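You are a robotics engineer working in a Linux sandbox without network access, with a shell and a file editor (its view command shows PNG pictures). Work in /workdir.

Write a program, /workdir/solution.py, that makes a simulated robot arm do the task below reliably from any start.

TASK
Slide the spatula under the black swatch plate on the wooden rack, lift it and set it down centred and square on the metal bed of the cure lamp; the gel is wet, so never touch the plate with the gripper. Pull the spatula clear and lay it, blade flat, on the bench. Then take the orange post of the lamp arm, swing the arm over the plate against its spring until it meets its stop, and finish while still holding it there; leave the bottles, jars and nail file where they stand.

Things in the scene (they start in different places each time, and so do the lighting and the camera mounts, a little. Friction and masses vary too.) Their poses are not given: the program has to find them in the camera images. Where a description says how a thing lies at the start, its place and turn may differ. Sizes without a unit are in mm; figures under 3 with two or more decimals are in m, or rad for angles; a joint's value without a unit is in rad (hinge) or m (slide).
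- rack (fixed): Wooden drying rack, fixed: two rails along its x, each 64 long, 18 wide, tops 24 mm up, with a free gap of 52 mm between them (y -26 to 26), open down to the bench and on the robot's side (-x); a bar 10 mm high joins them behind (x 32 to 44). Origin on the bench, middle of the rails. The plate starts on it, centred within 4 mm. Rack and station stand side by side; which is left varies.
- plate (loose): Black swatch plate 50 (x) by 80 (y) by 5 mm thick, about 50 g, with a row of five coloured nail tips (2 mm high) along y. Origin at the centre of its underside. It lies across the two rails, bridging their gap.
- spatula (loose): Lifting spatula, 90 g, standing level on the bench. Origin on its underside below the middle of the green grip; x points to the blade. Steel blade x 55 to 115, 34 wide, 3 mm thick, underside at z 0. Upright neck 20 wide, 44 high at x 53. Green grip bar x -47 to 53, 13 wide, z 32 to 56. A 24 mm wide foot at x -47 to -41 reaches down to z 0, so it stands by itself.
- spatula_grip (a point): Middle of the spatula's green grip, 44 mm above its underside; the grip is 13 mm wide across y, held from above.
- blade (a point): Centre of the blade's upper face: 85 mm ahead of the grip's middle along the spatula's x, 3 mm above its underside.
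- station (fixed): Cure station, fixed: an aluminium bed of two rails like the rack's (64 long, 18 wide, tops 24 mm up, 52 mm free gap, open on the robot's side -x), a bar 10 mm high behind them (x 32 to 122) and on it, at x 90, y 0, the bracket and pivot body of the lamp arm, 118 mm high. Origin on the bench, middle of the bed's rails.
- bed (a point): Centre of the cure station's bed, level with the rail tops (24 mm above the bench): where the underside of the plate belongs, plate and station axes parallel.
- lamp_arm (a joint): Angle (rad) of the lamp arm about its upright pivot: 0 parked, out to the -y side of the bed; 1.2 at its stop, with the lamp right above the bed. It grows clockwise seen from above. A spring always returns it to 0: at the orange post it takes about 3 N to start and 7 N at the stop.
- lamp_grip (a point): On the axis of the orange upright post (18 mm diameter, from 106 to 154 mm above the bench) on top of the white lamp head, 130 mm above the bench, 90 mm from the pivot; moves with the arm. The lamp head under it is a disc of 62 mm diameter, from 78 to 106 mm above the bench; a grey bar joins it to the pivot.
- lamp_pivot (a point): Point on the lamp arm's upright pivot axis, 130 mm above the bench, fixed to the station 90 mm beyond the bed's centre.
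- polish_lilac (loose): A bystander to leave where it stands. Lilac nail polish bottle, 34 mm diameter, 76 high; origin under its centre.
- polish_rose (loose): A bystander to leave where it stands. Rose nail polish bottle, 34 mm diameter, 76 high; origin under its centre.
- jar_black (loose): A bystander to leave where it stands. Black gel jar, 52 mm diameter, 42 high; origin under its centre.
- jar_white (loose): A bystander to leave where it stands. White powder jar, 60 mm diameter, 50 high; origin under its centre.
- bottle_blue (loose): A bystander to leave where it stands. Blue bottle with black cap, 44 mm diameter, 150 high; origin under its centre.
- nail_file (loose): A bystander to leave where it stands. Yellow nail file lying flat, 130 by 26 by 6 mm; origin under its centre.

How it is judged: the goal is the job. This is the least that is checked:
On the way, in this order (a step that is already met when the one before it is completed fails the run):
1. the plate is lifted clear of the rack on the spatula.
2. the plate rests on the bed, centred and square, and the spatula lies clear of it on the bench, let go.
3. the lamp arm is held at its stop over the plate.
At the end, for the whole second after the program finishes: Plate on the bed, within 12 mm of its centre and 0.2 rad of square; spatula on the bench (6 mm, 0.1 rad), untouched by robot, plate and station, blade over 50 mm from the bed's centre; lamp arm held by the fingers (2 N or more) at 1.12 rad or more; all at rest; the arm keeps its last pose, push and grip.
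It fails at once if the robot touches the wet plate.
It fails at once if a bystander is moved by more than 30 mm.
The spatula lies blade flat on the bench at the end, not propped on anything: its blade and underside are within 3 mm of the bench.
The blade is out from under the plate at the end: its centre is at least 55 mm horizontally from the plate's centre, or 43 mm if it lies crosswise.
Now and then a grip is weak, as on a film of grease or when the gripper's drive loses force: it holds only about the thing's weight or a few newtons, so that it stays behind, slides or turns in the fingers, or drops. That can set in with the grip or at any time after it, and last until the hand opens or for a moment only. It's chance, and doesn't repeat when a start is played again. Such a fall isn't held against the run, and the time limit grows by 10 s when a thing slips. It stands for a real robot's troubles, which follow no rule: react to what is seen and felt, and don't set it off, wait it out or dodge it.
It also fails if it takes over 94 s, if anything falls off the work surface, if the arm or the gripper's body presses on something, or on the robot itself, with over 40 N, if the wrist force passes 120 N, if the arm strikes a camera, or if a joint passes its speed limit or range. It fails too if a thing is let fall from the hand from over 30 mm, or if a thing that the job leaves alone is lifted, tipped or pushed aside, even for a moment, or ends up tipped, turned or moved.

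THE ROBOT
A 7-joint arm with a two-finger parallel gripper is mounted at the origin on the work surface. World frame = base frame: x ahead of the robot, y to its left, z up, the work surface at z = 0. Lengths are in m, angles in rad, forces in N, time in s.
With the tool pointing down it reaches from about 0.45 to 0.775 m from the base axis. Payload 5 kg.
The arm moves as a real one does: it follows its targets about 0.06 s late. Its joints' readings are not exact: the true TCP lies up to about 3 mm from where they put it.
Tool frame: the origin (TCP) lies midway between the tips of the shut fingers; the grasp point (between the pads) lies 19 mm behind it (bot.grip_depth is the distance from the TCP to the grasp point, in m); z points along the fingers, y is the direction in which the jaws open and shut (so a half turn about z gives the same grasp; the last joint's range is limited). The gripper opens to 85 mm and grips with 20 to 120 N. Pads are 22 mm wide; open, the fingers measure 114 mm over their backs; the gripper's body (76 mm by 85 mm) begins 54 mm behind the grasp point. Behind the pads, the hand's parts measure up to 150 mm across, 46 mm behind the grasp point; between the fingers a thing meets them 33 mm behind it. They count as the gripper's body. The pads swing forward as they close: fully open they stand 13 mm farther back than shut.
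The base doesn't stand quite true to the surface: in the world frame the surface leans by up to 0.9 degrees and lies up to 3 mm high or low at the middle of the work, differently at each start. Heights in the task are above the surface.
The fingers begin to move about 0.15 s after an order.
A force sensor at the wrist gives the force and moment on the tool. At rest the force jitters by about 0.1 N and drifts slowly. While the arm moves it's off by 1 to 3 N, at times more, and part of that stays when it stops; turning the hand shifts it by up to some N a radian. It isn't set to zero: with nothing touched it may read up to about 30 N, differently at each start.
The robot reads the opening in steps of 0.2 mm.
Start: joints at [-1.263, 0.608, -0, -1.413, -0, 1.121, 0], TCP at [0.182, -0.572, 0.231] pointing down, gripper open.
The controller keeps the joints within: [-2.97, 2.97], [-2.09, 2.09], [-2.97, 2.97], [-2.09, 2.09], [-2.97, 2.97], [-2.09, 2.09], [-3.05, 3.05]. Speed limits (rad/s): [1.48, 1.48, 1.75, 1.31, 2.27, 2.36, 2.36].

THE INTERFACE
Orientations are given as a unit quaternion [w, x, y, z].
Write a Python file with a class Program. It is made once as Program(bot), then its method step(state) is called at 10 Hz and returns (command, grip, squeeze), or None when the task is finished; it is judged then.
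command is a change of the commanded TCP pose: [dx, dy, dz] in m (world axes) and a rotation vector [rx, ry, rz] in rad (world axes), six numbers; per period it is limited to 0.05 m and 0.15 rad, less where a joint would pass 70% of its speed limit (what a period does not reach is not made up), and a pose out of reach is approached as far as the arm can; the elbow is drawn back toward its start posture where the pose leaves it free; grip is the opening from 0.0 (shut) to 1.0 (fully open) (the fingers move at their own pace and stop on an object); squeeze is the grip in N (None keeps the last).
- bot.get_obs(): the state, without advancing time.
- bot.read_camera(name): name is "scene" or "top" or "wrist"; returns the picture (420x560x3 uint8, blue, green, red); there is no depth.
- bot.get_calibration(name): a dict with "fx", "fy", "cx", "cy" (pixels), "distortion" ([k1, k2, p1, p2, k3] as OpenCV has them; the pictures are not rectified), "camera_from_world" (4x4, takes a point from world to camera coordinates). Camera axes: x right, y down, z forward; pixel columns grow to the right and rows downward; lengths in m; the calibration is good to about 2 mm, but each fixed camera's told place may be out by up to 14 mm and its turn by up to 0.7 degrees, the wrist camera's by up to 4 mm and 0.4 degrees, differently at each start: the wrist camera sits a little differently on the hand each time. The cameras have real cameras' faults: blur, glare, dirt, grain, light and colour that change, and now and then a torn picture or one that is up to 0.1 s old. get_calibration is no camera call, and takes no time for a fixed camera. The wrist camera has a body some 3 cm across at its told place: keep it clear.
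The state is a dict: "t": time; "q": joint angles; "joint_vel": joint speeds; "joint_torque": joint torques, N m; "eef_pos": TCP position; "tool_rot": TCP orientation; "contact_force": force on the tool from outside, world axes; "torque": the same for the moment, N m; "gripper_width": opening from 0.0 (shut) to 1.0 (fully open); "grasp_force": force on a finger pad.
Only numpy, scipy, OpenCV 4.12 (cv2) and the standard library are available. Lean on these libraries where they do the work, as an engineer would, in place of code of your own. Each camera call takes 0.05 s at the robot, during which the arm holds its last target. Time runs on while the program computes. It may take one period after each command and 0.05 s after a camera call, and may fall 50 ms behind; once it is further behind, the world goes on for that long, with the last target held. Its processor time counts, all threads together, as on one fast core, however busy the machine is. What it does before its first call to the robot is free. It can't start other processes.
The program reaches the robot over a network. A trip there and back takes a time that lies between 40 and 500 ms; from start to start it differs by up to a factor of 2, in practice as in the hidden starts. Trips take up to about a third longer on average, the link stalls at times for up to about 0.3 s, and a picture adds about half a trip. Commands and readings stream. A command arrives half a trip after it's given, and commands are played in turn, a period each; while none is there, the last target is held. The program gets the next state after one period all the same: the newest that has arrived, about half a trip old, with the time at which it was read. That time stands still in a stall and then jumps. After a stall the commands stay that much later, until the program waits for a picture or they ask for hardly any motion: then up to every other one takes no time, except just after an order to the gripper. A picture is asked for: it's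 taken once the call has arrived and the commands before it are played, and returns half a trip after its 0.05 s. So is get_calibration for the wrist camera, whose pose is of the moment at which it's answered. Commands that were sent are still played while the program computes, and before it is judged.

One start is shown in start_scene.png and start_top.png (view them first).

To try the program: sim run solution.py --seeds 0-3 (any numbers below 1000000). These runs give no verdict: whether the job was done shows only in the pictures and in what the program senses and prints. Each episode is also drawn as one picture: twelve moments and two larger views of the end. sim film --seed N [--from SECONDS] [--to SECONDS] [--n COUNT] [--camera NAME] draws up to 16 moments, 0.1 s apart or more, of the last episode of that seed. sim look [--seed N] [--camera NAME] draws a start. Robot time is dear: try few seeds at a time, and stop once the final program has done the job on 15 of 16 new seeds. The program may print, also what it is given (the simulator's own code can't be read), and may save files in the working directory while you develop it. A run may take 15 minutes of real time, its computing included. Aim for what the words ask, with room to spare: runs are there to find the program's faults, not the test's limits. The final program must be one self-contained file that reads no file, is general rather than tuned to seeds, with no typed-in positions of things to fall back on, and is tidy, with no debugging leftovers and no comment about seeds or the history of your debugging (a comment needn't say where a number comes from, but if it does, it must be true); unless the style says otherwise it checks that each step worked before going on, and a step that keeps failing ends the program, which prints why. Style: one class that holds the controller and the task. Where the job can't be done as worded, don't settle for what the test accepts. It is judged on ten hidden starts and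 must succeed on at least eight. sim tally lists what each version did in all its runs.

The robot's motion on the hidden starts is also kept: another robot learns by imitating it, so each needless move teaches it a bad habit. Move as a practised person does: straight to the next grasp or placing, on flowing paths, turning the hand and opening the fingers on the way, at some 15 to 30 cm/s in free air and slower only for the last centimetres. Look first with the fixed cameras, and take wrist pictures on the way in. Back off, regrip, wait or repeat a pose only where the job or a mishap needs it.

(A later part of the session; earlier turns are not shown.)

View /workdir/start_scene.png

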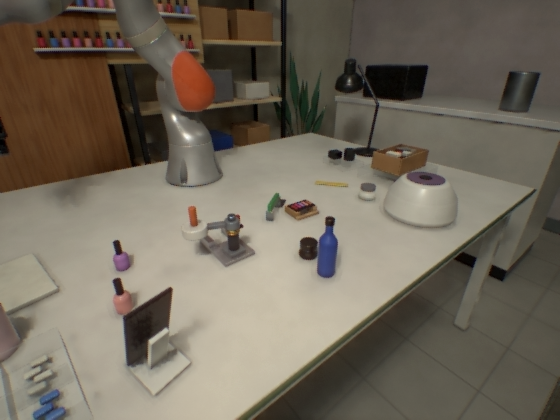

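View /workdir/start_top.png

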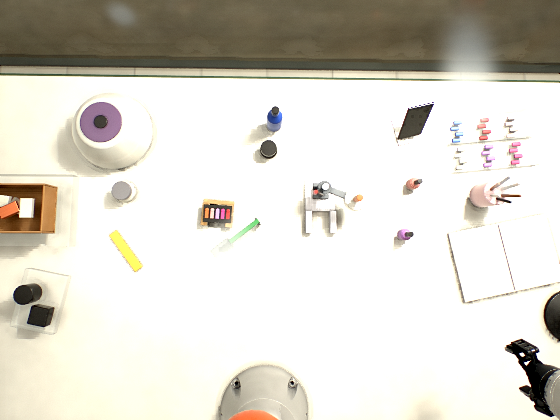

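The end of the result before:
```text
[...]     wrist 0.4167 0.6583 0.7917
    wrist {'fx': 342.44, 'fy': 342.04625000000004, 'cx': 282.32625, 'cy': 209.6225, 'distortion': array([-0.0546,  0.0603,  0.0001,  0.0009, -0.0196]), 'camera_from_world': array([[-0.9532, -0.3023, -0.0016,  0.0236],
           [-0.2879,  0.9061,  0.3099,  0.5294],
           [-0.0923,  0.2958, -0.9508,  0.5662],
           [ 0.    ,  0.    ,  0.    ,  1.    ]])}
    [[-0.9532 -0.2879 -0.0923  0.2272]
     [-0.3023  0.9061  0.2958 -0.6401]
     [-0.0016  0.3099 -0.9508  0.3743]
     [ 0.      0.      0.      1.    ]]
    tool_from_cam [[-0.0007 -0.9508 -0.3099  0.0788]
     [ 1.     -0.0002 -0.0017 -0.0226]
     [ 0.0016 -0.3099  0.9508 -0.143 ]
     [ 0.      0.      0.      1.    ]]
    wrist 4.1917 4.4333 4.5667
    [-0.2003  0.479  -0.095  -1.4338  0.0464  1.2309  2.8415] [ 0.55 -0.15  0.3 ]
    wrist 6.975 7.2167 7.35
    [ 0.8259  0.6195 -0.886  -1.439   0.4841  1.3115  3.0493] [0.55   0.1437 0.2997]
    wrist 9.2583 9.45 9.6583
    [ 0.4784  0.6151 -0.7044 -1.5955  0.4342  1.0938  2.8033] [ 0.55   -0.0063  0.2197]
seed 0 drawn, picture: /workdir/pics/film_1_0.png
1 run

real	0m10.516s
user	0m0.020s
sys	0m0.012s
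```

```bash
cd /workdir; python3 -c "
import pickle,glob,cv2,numpy as np
np.set_printoptions(precision=4,suppress=True,linewidth=200)
sh,log=pickle.load(open(glob.glob('dev/data/probe*')[0],'rb'))
w=[s[1] for s in sh[3:]]+[sh[0][1]]
cv2.imwrite('dev/m.png',cv2.resize(np.vstack([np.hstack(w[:2]),np.hstack(w[2:])]),None,fx=1.6,fy=1.6,interpolation=cv2.INTER_CUBIC))
for st,c,p in log: print(round(st['t'],3),st['eef_pos'],p,st['contact_force'],st['torque'],round(st['gripper_width'],3))
"
```

View /workdir/dev/m.png

View /workdir/pics/film_1_0.png

```text
0.0 [ 0.1818 -0.5718  0.2313] [ 0.183  -0.5704  0.2315] [  4.7174   8.8565 -14.8213] [ 0.2959 -0.0209  0.0792] 1.0
0.892 [ 0.1818 -0.5718  0.2313] [ 0.1865 -0.5664  0.2322] [  4.8223   8.7738 -14.7238] [ 0.2971 -0.0255  0.1032] 1.0
0.992 [ 0.1821 -0.5714  0.2314] [ 0.1921 -0.56    0.2332] [  4.6642   8.9009 -15.0644] [ 0.3008 -0.0137  0.0827] 1.0
1.083 [ 0.1836 -0.5696  0.2317] [ 0.1997 -0.5513  0.2347] [  3.8609   8.696  -14.957 ] [0.2731 0.0359 0.0693] 1.0
1.192 [ 0.188  -0.5646  0.2325] [ 0.2091 -0.5406  0.2364] [  4.3283   8.5513 -15.0806] [0.3029 0.0048 0.0962] 1.0
1.292 [ 0.1937 -0.5581  0.2335] [ 0.2201 -0.5279  0.2385] [  2.8772   7.4626 -15.0305] [0.26   0.0457 0.0928] 1.0
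1.383 [ 0.2008 -0.5499  0.2349] [ 0.2326 -0.5136  0.2408] [  4.5433   9.566  -15.2521] [0.3135 0.0227 0.0977] 1.0
1.483 [ 0.2104 -0.539   0.2367] [ 0.2464 -0.4978  0.2434] [  4.2882   8.6265 -14.7009] [0.2882 0.0332 0.0918] 1.0
1.592 [ 0.2227 -0.525   0.239 ] [ 0.2613 -0.4807  0.2462] [  3.9667   9.3774 -14.5123] [ 0.3077 -0.0058  0.0871] 1.0
1.692 [ 0.2355 -0.5104  0.2413] [ 0.2772 -0.4624  0.2491] [  4.2561   7.964  -15.6127] [0.3218 0.0039 0.0937] 1.0
1.792 [ 0.2495 -0.4943  0.244 ] [ 0.294  -0.4433  0.2523] [  3.5171   8.9248 -15.6435] [ 0.3256 -0.0094  0.1024] 1.0
1.892 [ 0.2647 -0.4769  0.2468] [ 0.3114 -0.4233  0.2555] [  5.8881   8.6228 -14.6935] [ 0.3509 -0.0197  0.0971] 1.0
1.992 [ 0.2808 -0.4585  0.2498] [ 0.3293 -0.4028  0.2588] [  4.957    8.8895 -14.9664] [ 0.3503 -0.0223  0.0942] 1.0
2.092 [ 0.2977 -0.4392  0.253 ] [ 0.3475 -0.382   0.2622] [  4.8447   8.7032 -15.2594] [ 0.3696 -0.0388  0.0834] 1.0
2.175 [ 0.3123 -0.4225  0.2557] [ 0.3659 -0.3609  0.2657] [  3.4383   8.5188 -15.0151] [ 0.3792 -0.0387  0.0944] 1.0
2.283 [ 0.3317 -0.4003  0.2593] [ 0.3843 -0.3398  0.2691] [  5.9655   9.8063 -14.5429] [ 0.4101 -0.0416  0.0932] 1.0
2.383 [ 0.35   -0.3794  0.2627] [ 0.4025 -0.319   0.2725] [  4.2893   7.7941 -15.8497] [ 0.4169 -0.0666  0.0906] 1.0
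2.492 [ 0.3698 -0.3566  0.2664] [ 0.4204 -0.2985  0.2758] [  3.9828   8.2621 -15.8341] [ 0.3952 -0.0823  0.0816] 1.0
2.583 [ 0.3867 -0.3373  0.2695] [ 0.4378 -0.2785  0.2791] [  4.9428   8.4101 -14.8038] [ 0.4133 -0.1035  0.094 ] 1.0
2.683 [ 0.4048 -0.3165  0.2729] [ 0.4545 -0.2594  0.2822] [  5.018   8.222 -15.994] [ 0.4041 -0.1042  0.0813] 1.0
2.792 [ 0.4241 -0.2944  0.2765] [ 0.4705 -0.2411  0.2852] [  5.8908   8.5278 -15.9225] [ 0.4164 -0.1318  0.0741] 1.0
2.892 [ 0.4414 -0.2746  0.2797] [ 0.4854 -0.224   0.288 ] [  5.3993   6.8989 -14.3011] [ 0.413  -0.1471  0.0702] 1.0
2.992 [ 0.4579 -0.2556  0.2828] [ 0.4992 -0.2082  0.2905] [  5.2367   6.6669 -14.8755] [ 0.4267 -0.1524  0.0678] 1.0
3.092 [ 0.4737 -0.2376  0.2858] [ 0.5117 -0.1939  0.2929] [  5.5781   9.8249 -14.5411] [ 0.4235 -0.1628  0.0348] 1.0
3.192 [ 0.4884 -0.2207  0.2885] [ 0.5227 -0.1812  0.2949] [  5.3819   7.2914 -14.5422] [ 0.4181 -0.1822  0.0418] 1.0
3.283 [ 0.5008 -0.2064  0.2908] [ 0.5321 -0.1705  0.2967] [  6.0646   7.8874 -15.2091] [ 0.4353 -0.212   0.055 ] 1.0
3.383 [ 0.5131 -0.1923  0.2931] [ 0.5397 -0.1618  0.2981] [  5.5252   8.077  -15.4577] [ 0.4397 -0.2202  0.0432] 1.0
3.492 [ 0.5247 -0.179   0.2953] [ 0.5453 -0.1554  0.2991] [  5.5303   8.851  -15.5645] [ 0.4361 -0.1974  0.0318] 1.0
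3.592 [ 0.5337 -0.1687  0.2969] [ 0.5488 -0.1514  0.2998] [  5.3828   8.5854 -15.0676] [ 0.4449 -0.237   0.0235] 1.0
3.692 [ 0.5409 -0.1604  0.2983] [ 0.55 -0.15  0.3 ] [  5.4237   7.6962 -14.9185] [ 0.4379 -0.233   0.0211] 1.0
3.792 [ 0.546  -0.1545  0.2992] [ 0.55 -0.15  0.3 ] [  5.6714   7.5566 -14.688 ] [ 0.4244 -0.2352  0.032 ] 1.0
3.892 [ 0.5491 -0.151   0.2998] [ 0.55 -0.15  0.3 ] [  5.8355   8.1942 -15.2831] [ 0.4389 -0.2402  0.0444] 1.0
3.983 [ 0.55 -0.15  0.3 ] [ 0.55 -0.15  0.3 ] [  5.202    8.041  -14.8062] [ 0.4259 -0.2194  0.0374] 1.0
4.083 [ 0.55 -0.15  0.3 ] [ 0.55 -0.15  0.3 ] [  4.8436   7.6918 -14.9953] [ 0.4067 -0.2107  0.0191] 1.0
4.192 [ 0.55 -0.15  0.3 ] [ 0.55   -0.1478  0.3   ] [  4.7966   7.7275 -14.9708] [ 0.4182 -0.2008  0.0223] 1.0
4.675 [ 0.55 -0.15  0.3 ] [ 0.55   -0.1416  0.3   ] [  4.9814   7.8447 -15.0467] [ 0.4059 -0.2056  0.0262] 1.0
4.775 [ 0.55   -0.1493  0.3   ] [ 0.55   -0.1318  0.3   ] [  4.8028   6.7608 -14.908 ] [ 0.3876 -0.2039  0.027 ] 1.0
4.867 [ 0.55   -0.1466  0.3   ] [ 0.55   -0.1188  0.3   ] [  5.2448   6.064  -15.0429] [ 0.3401 -0.225   0.0269] 0.984
4.975 [ 0.55   -0.1388  0.3   ] [ 0.55   -0.1031  0.3   ] [  5.1587   6.3349 -15.3067] [ 0.3591 -0.2161  0.0282] 0.817
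5.075 [ 0.55   -0.1281  0.3   ] [ 0.55   -0.0852  0.3   ] [  5.2571   6.1032 -15.7208] [ 0.3527 -0.2224  0.0326] 0.648
5.158 [ 0.55   -0.1168  0.3   ] [ 0.55   -0.0655  0.3   ] [  3.8546   5.8969 -16.1931] [ 0.3468 -0.1929  0.0172] 0.499
5.275 [ 0.55  -0.098  0.3  ] [ 0.55   -0.0444  0.3   ] [  5.2332   6.2371 -15.2836] [ 0.3855 -0.2252  0.0309] 0.399
5.367 [ 0.5501 -0.0812  0.3   ] [ 0.55   -0.0224  0.3   ] [  4.9753   7.0466 -14.5909] [ 0.3751 -0.2047  0.022 ] 0.399
5.475 [ 0.5501 -0.0594  0.3   ] [0.55 0.   0.3 ] [  5.1301   7.154  -14.7748] [ 0.3981 -0.2189  0.0306] 0.399
5.567 [ 0.5501 -0.0399  0.3   ] [0.55   0.0224 0.3   ] [  4.6842   6.4663 -14.28  ] [ 0.3773 -0.2203  0.0173] 0.399
5.667 [ 0.55   -0.0183  0.2998] [0.55   0.0444 0.3   ] [  6.4734   8.0165 -14.0704] [ 0.4149 -0.2531  0.0312] 0.399
5.767 [0.55   0.0018 0.2997] [0.55   0.0655 0.3   ] [  5.7698   6.9677 -14.6818] [ 0.4133 -0.216   0.0219] 0.399
5.875 [0.55   0.0235 0.2996] [0.55   0.0852 0.3   ] [  5.7756   6.5522 -14.4413] [ 0.4038 -0.2459  0.0255] 0.399
5.975 [0.55   0.0427 0.2995] [0.55   0.1031 0.3   ] [  5.6952   5.7837 -14.0705] [ 0.3372 -0.2268  0.0329] 0.399
6.067 [0.55   0.0615 0.2996] [0.55   0.1188 0.3   ] [  5.3424   8.7947 -14.3345] [ 0.4372 -0.2372  0.0168] 0.399
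6.167 [0.55   0.0811 0.2996] [0.55   0.1318 0.3   ] [  4.7998   7.7467 -14.1391] [ 0.4351 -0.2333  0.0241] 0.399
6.275 [0.55   0.1001 0.2996] [0.55   0.1416 0.3   ] [  4.4334   8.2078 -14.8226] [ 0.4447 -0.2303  0.0231] 0.399
6.367 [0.55   0.1141 0.2996] [0.55   0.1478 0.3   ] [  4.968    7.96   -15.0142] [ 0.4424 -0.2286  0.0335] 0.399
6.475 [0.55   0.1276 0.2997] [0.55 0.15 0.3 ] [  4.7559   8.5875 -14.6446] [ 0.4564 -0.2188  0.0347] 0.399
6.567 [0.55   0.1361 0.2997] [0.55 0.15 0.3 ] [  4.4556   7.9778 -15.2008] [ 0.4695 -0.2091  0.0323] 0.399
6.675 [0.55   0.1421 0.2997] [0.55 0.15 0.3 ] [  5.23     8.7473 -14.7803] [ 0.4562 -0.2097  0.0289] 0.399
6.775 [0.55   0.1438 0.2997] [0.55 0.15 0.3 ] [  5.0578   8.0832 -15.1157] [ 0.4362 -0.2185  0.0185] 0.399
6.867 [0.55   0.1437 0.2997] [0.55 0.15 0.3 ] [  4.9769   7.7672 -15.1262] [ 0.3986 -0.2145  0.0265] 0.399
6.975 [0.55   0.1437 0.2997] [0.55   0.1481 0.299 ] [  5.0153   7.8755 -15.0647] [ 0.4071 -0.2113  0.0207] 0.399
7.467 [0.55   0.1437 0.2997] [0.55   0.1427 0.2961] [  5.0183   7.6249 -15.084 ] [ 0.4087 -0.212   0.022 ] 0.399
7.558 [0.5501 0.1432 0.2995] [0.55   0.1344 0.2917] [  5.2457   8.447  -14.9249] [ 0.4353 -0.2067  0.0344] 0.399
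7.667 [0.55   0.1403 0.2979] [0.55   0.1237 0.286 ] [  5.01     8.6251 -15.381 ] [ 0.4386 -0.2252  0.0295] 0.372
7.767 [0.5501 0.134  0.2945] [0.55   0.1111 0.2793] [  5.1821   8.6416 -14.6669] [ 0.4293 -0.224   0.031 ] 0.2
7.867 [0.5501 0.125  0.2897] [0.55   0.0972 0.2718] [  5.6273   8.2809 -14.1665] [ 0.4151 -0.231   0.0308] 0.025
7.967 [0.5501 0.1138 0.2837] [0.55   0.0825 0.264 ] [  5.1283   8.0316 -14.4591] [ 0.4125 -0.22    0.0328] 0.0
8.058 [0.5501 0.1019 0.2774] [0.55   0.0675 0.256 ] [  5.4401   8.4125 -15.2452] [ 0.4288 -0.2251  0.0384] 0.0
8.15 [0.55   0.0898 0.271 ] [0.55   0.0528 0.2482] [  4.3263   8.0402 -14.5245] [ 0.4537 -0.2143  0.0211] 0.0
8.258 [0.5501 0.0743 0.2627] [0.55   0.0389 0.2407] [  6.0415   7.447  -14.9194] [ 0.4117 -0.2137  0.0277] 0.0
8.358 [0.5501 0.0594 0.2547] [0.55   0.0263 0.234 ] [  4.9513   6.0636 -14.8735] [ 0.3998 -0.2199  0.0378] 0.0
8.467 [0.55   0.0436 0.2463] [0.55   0.0156 0.2283] [  4.7036   7.1631 -15.1343] [ 0.3875 -0.2326  0.0255] 0.0
8.567 [0.55   0.0299 0.2391] [0.55   0.0073 0.2239] [  5.7719   7.0381 -15.694 ] [ 0.3794 -0.2232  0.0401] 0.0
8.658 [0.55   0.0187 0.2331] [0.55   0.0019 0.221 ] [  5.1158   5.7798 -15.8907] [ 0.3734 -0.2235  0.0308] 0.0
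8.758 [0.5501 0.0083 0.2275] [0.55 0.   0.22] [  6.5354   7.3645 -15.283 ] [ 0.3568 -0.2272  0.0225] 0.0
8.867 [ 0.55   -0.0002  0.223 ] [0.55 0.   0.22] [  4.801    7.0852 -15.7676] [ 0.3604 -0.2185  0.0281] 0.0
8.967 [ 0.5499 -0.0049  0.2205] [0.55 0.   0.22] [  4.6686   6.0369 -14.827 ] [ 0.3542 -0.2125  0.022 ] 0.0
9.058 [ 0.55   -0.0064  0.2197] [0.55 0.   0.22] [  4.6351   6.806  -15.2171] [ 0.3592 -0.2075  0.0247] 0.0
9.158 [ 0.55   -0.0064  0.2197] [0.55 0.   0.22] [  4.9884   7.4013 -14.9313] [ 0.3934 -0.2029  0.0252] 0.0
```

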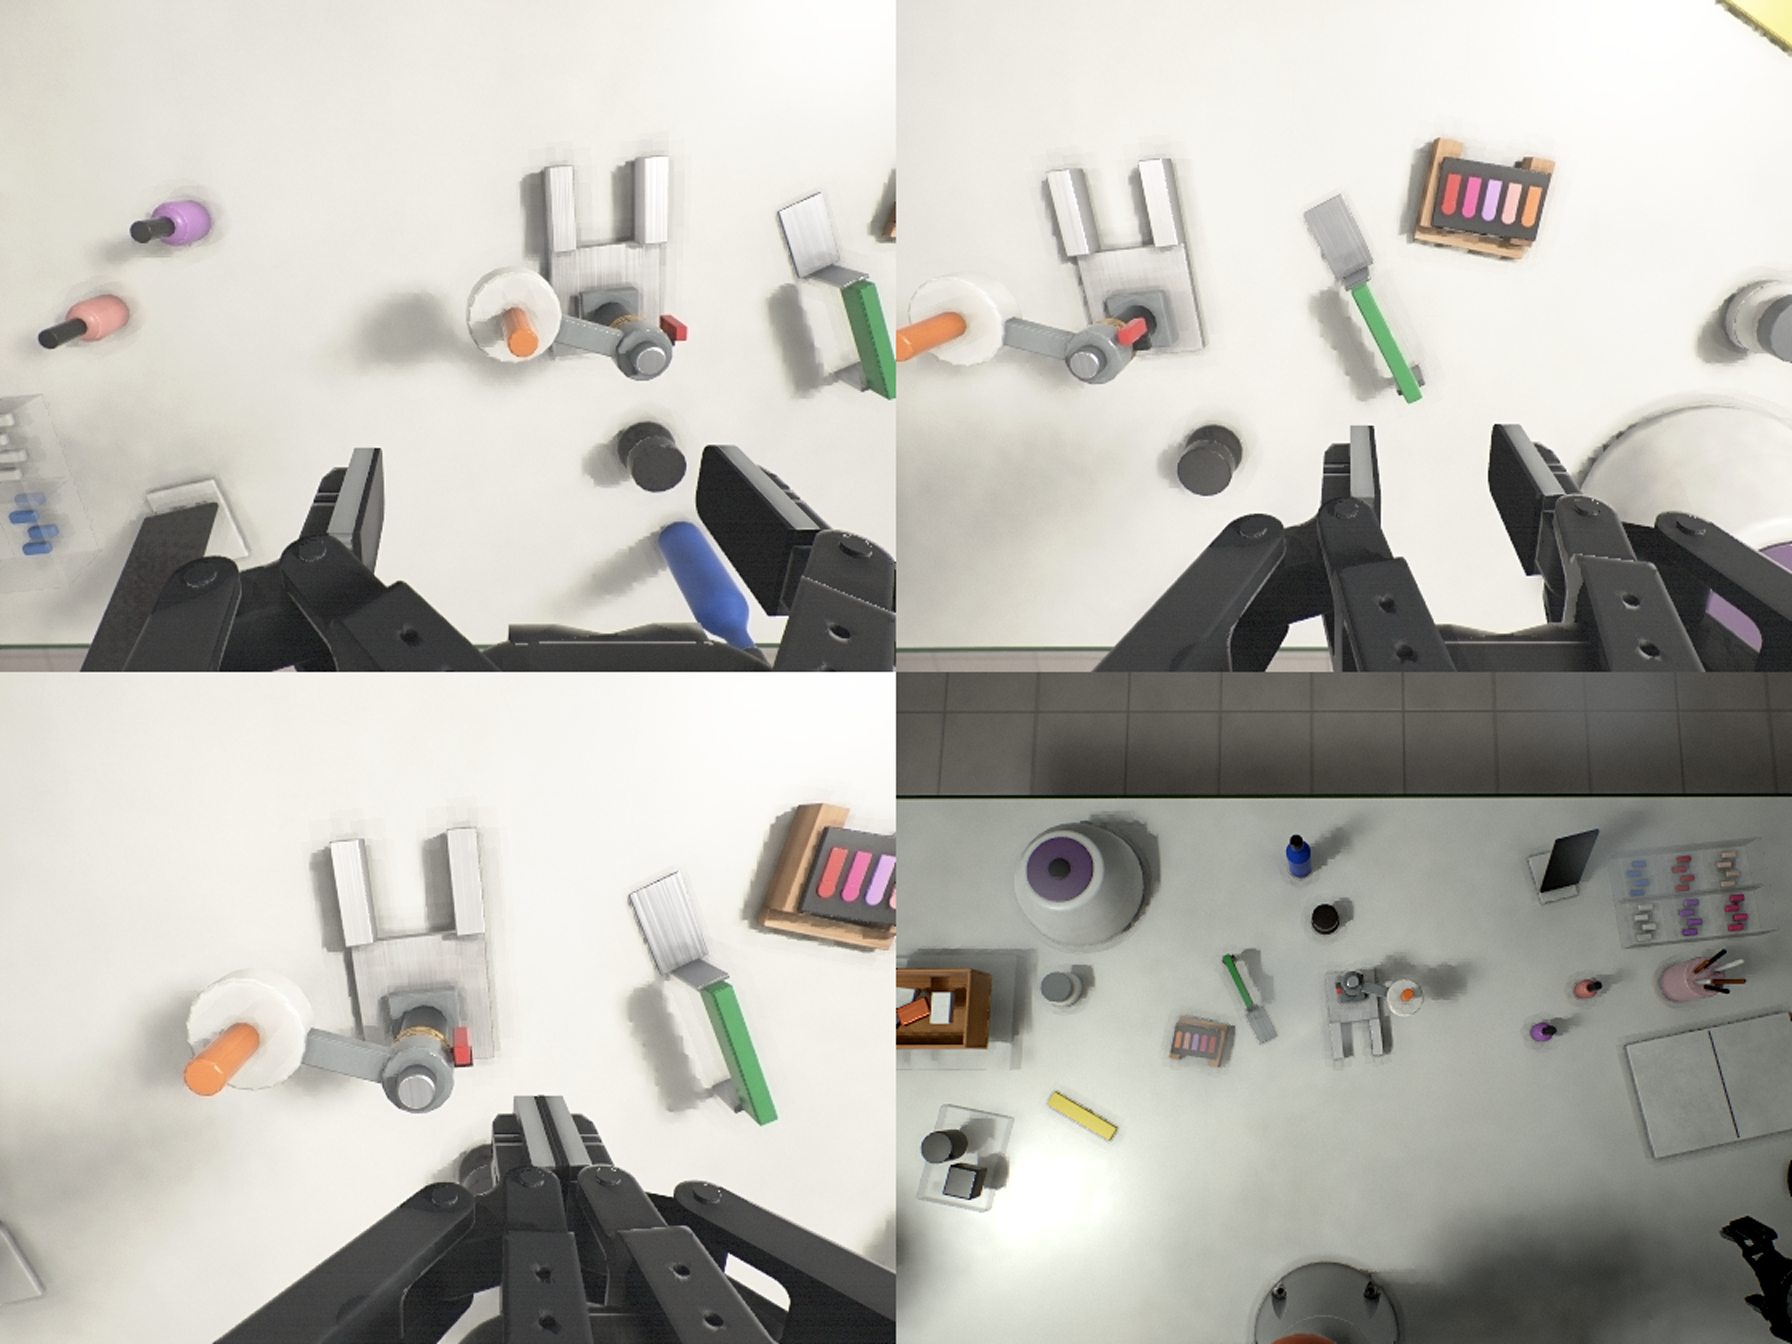

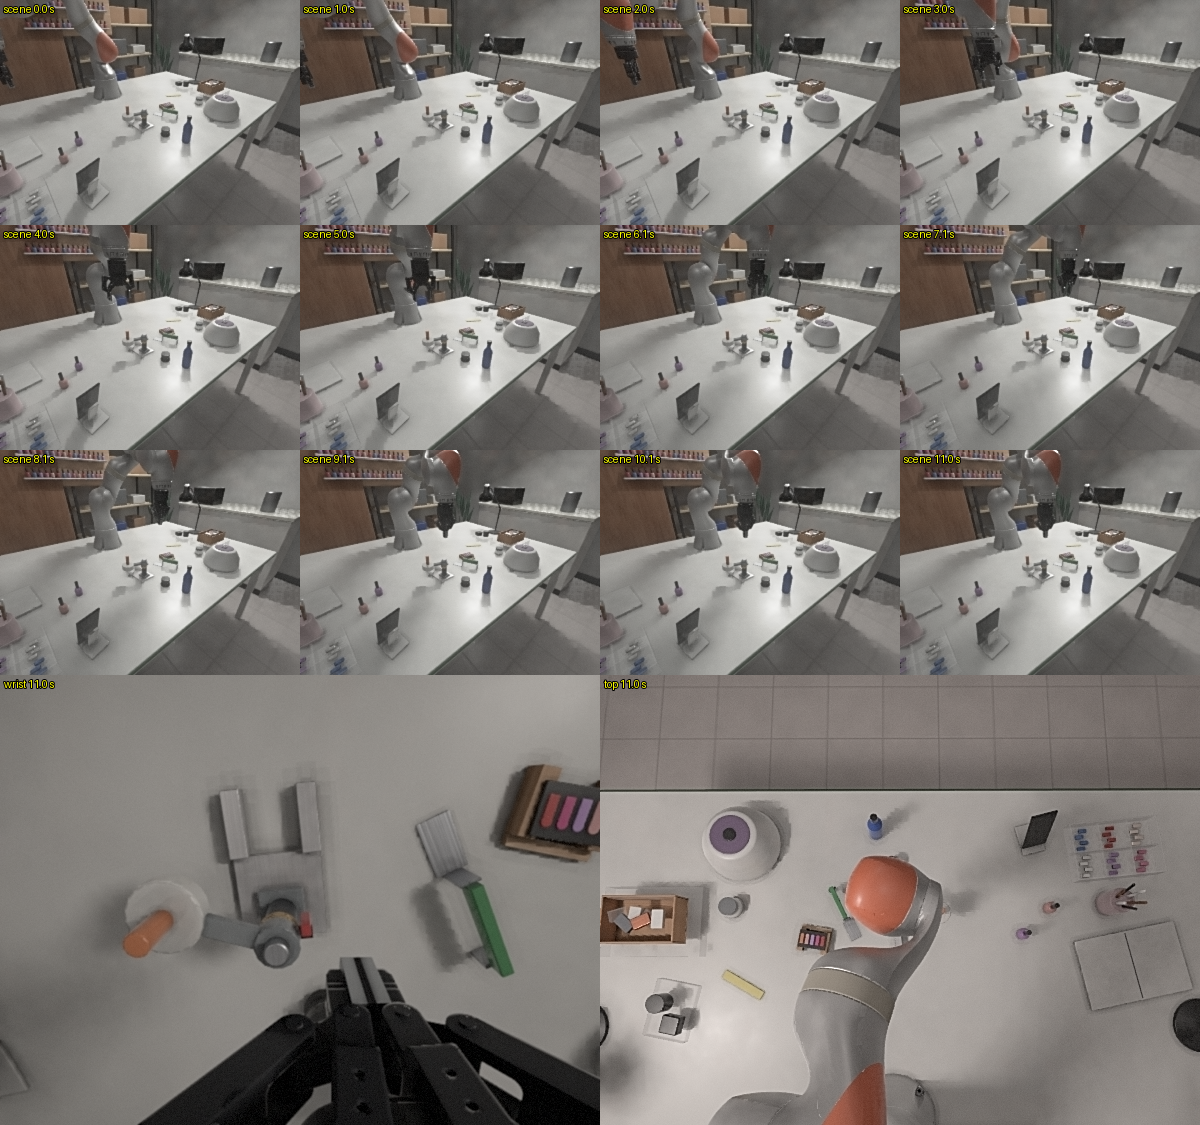

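```bash
cd /workdir; cat > dev/kin.py <<'E'
import pickle,glob,cv2,numpy as np
from scipy.spatial.transform import Rotation as Rot
np.set_printoptions(precision=4,suppress=True,linewidth=200)
sh,log=pickle.load(open(glob.glob('dev/data/probe*')[0],'rb'))
def T(o):
    M=np.eye(4);M[:3,:3]=Rot.from_quat(o['tool_rot'],scalar_first=True).as_matrix();M[:3,3]=o['eef_pos'];return M
for n,im,c,o,o2 in sh[2:]:
    print((np.linalg.inv(T(o2))@np.linalg.inv(c['camera_from_world']))[:3].ravel(), np.abs(o['eef_pos']-o2['eef_pos']).max())
def fk(q):
    M=np.eye(4)
    for a,d,s,x in zip('zyzyzyz',[0,.36,0,.42,0,.4,0],[1,1,1,-1,1,1,1],q):
        A=np.eye(4);A[2,3]=d;A[:3,:3]=Rot.from_euler(a,s*x).as_matrix();M=M@A
    return M
for st,c,p in log[::12]: print((np.linalg.inv(fk(st['q']))@T(st))[:3].ravel())
z=[cv2.resize(sh[5][1][70:290,100:330],None,fx=4,fy=4,interpolation=cv2.INTER_CUBIC),cv2.resize(sh[4][1][60:280,210:440],None,fx=4,fy=4,interpolation=cv2.INTER_CUBIC),cv2.resize(sh[4][1][70:290,0:230],None,fx=4,fy=4,interpolation=cv2.INTER_CUBIC),cv2.resize(sh[3][1][70:290,280:510],None,fx=4,fy=4,interpolation=cv2.INTER_CUBIC)]
cv2.imwrite('dev/m.png',np.vstack([np.hstack(z[:2]),np.hstack(z[2:])]))
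E
python3 dev/kin.py
for s in $(seq 0 23); do p=$(sim look --seed $s --camera wrist | awk '{print $2}'); mv $p dev/looks/wrist_$s.png; done
python3 -c "
import cv2,numpy as np
c=[cv2.resize(cv2.imread(f'dev/looks/wrist_{s}.png'),None,fx=.55,fy=.55) for s in range(24)]
cv2.imwrite(f'dev/m0.png',np.vstack([np.hstack(c[r*6:r*6+6]) for r in range(4)]))
"
```

View /workdir/dev/m.png

View /workdir/dev/m0.png

```text
[-0.0007 -0.9508 -0.3098  0.0789  1.     -0.0002 -0.0017 -0.0226  0.0016 -0.3098  0.9508 -0.143 ] 1.5001097905142924e-05
[-0.0007 -0.9508 -0.3099  0.0788  1.     -0.0002 -0.0017 -0.0226  0.0016 -0.3099  0.9508 -0.143 ] 4.8092621318107653e-05
[-0.0007 -0.9508 -0.3099  0.0788  1.     -0.0002 -0.0017 -0.0226  0.0016 -0.3099  0.9508 -0.143 ] 8.20113138311207e-06
[-0.0007 -0.9508 -0.3099  0.0788  1.     -0.0002 -0.0017 -0.0226  0.0016 -0.3099  0.9508 -0.143 ] 2.4478167896690994e-05
[-1.     -0.      0.      0.      0.     -1.      0.      0.      0.      0.      1.      0.2994]
[-1.     -0.      0.      0.      0.     -1.      0.      0.      0.      0.      1.      0.2994]
[-1.     -0.     -0.      0.      0.     -1.     -0.     -0.     -0.     -0.      1.      0.2994]
[-1.     -0.     -0.     -0.      0.     -1.     -0.     -0.     -0.     -0.      1.      0.2994]
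[-1.     -0.     -0.      0.      0.     -1.     -0.     -0.     -0.     -0.      1.      0.2994]
[-1.     -0.     -0.     -0.      0.     -1.      0.      0.     -0.      0.      1.      0.2994]
[-1.     -0.     -0.     -0.      0.     -1.     -0.     -0.     -0.     -0.      1.      0.2994]
```

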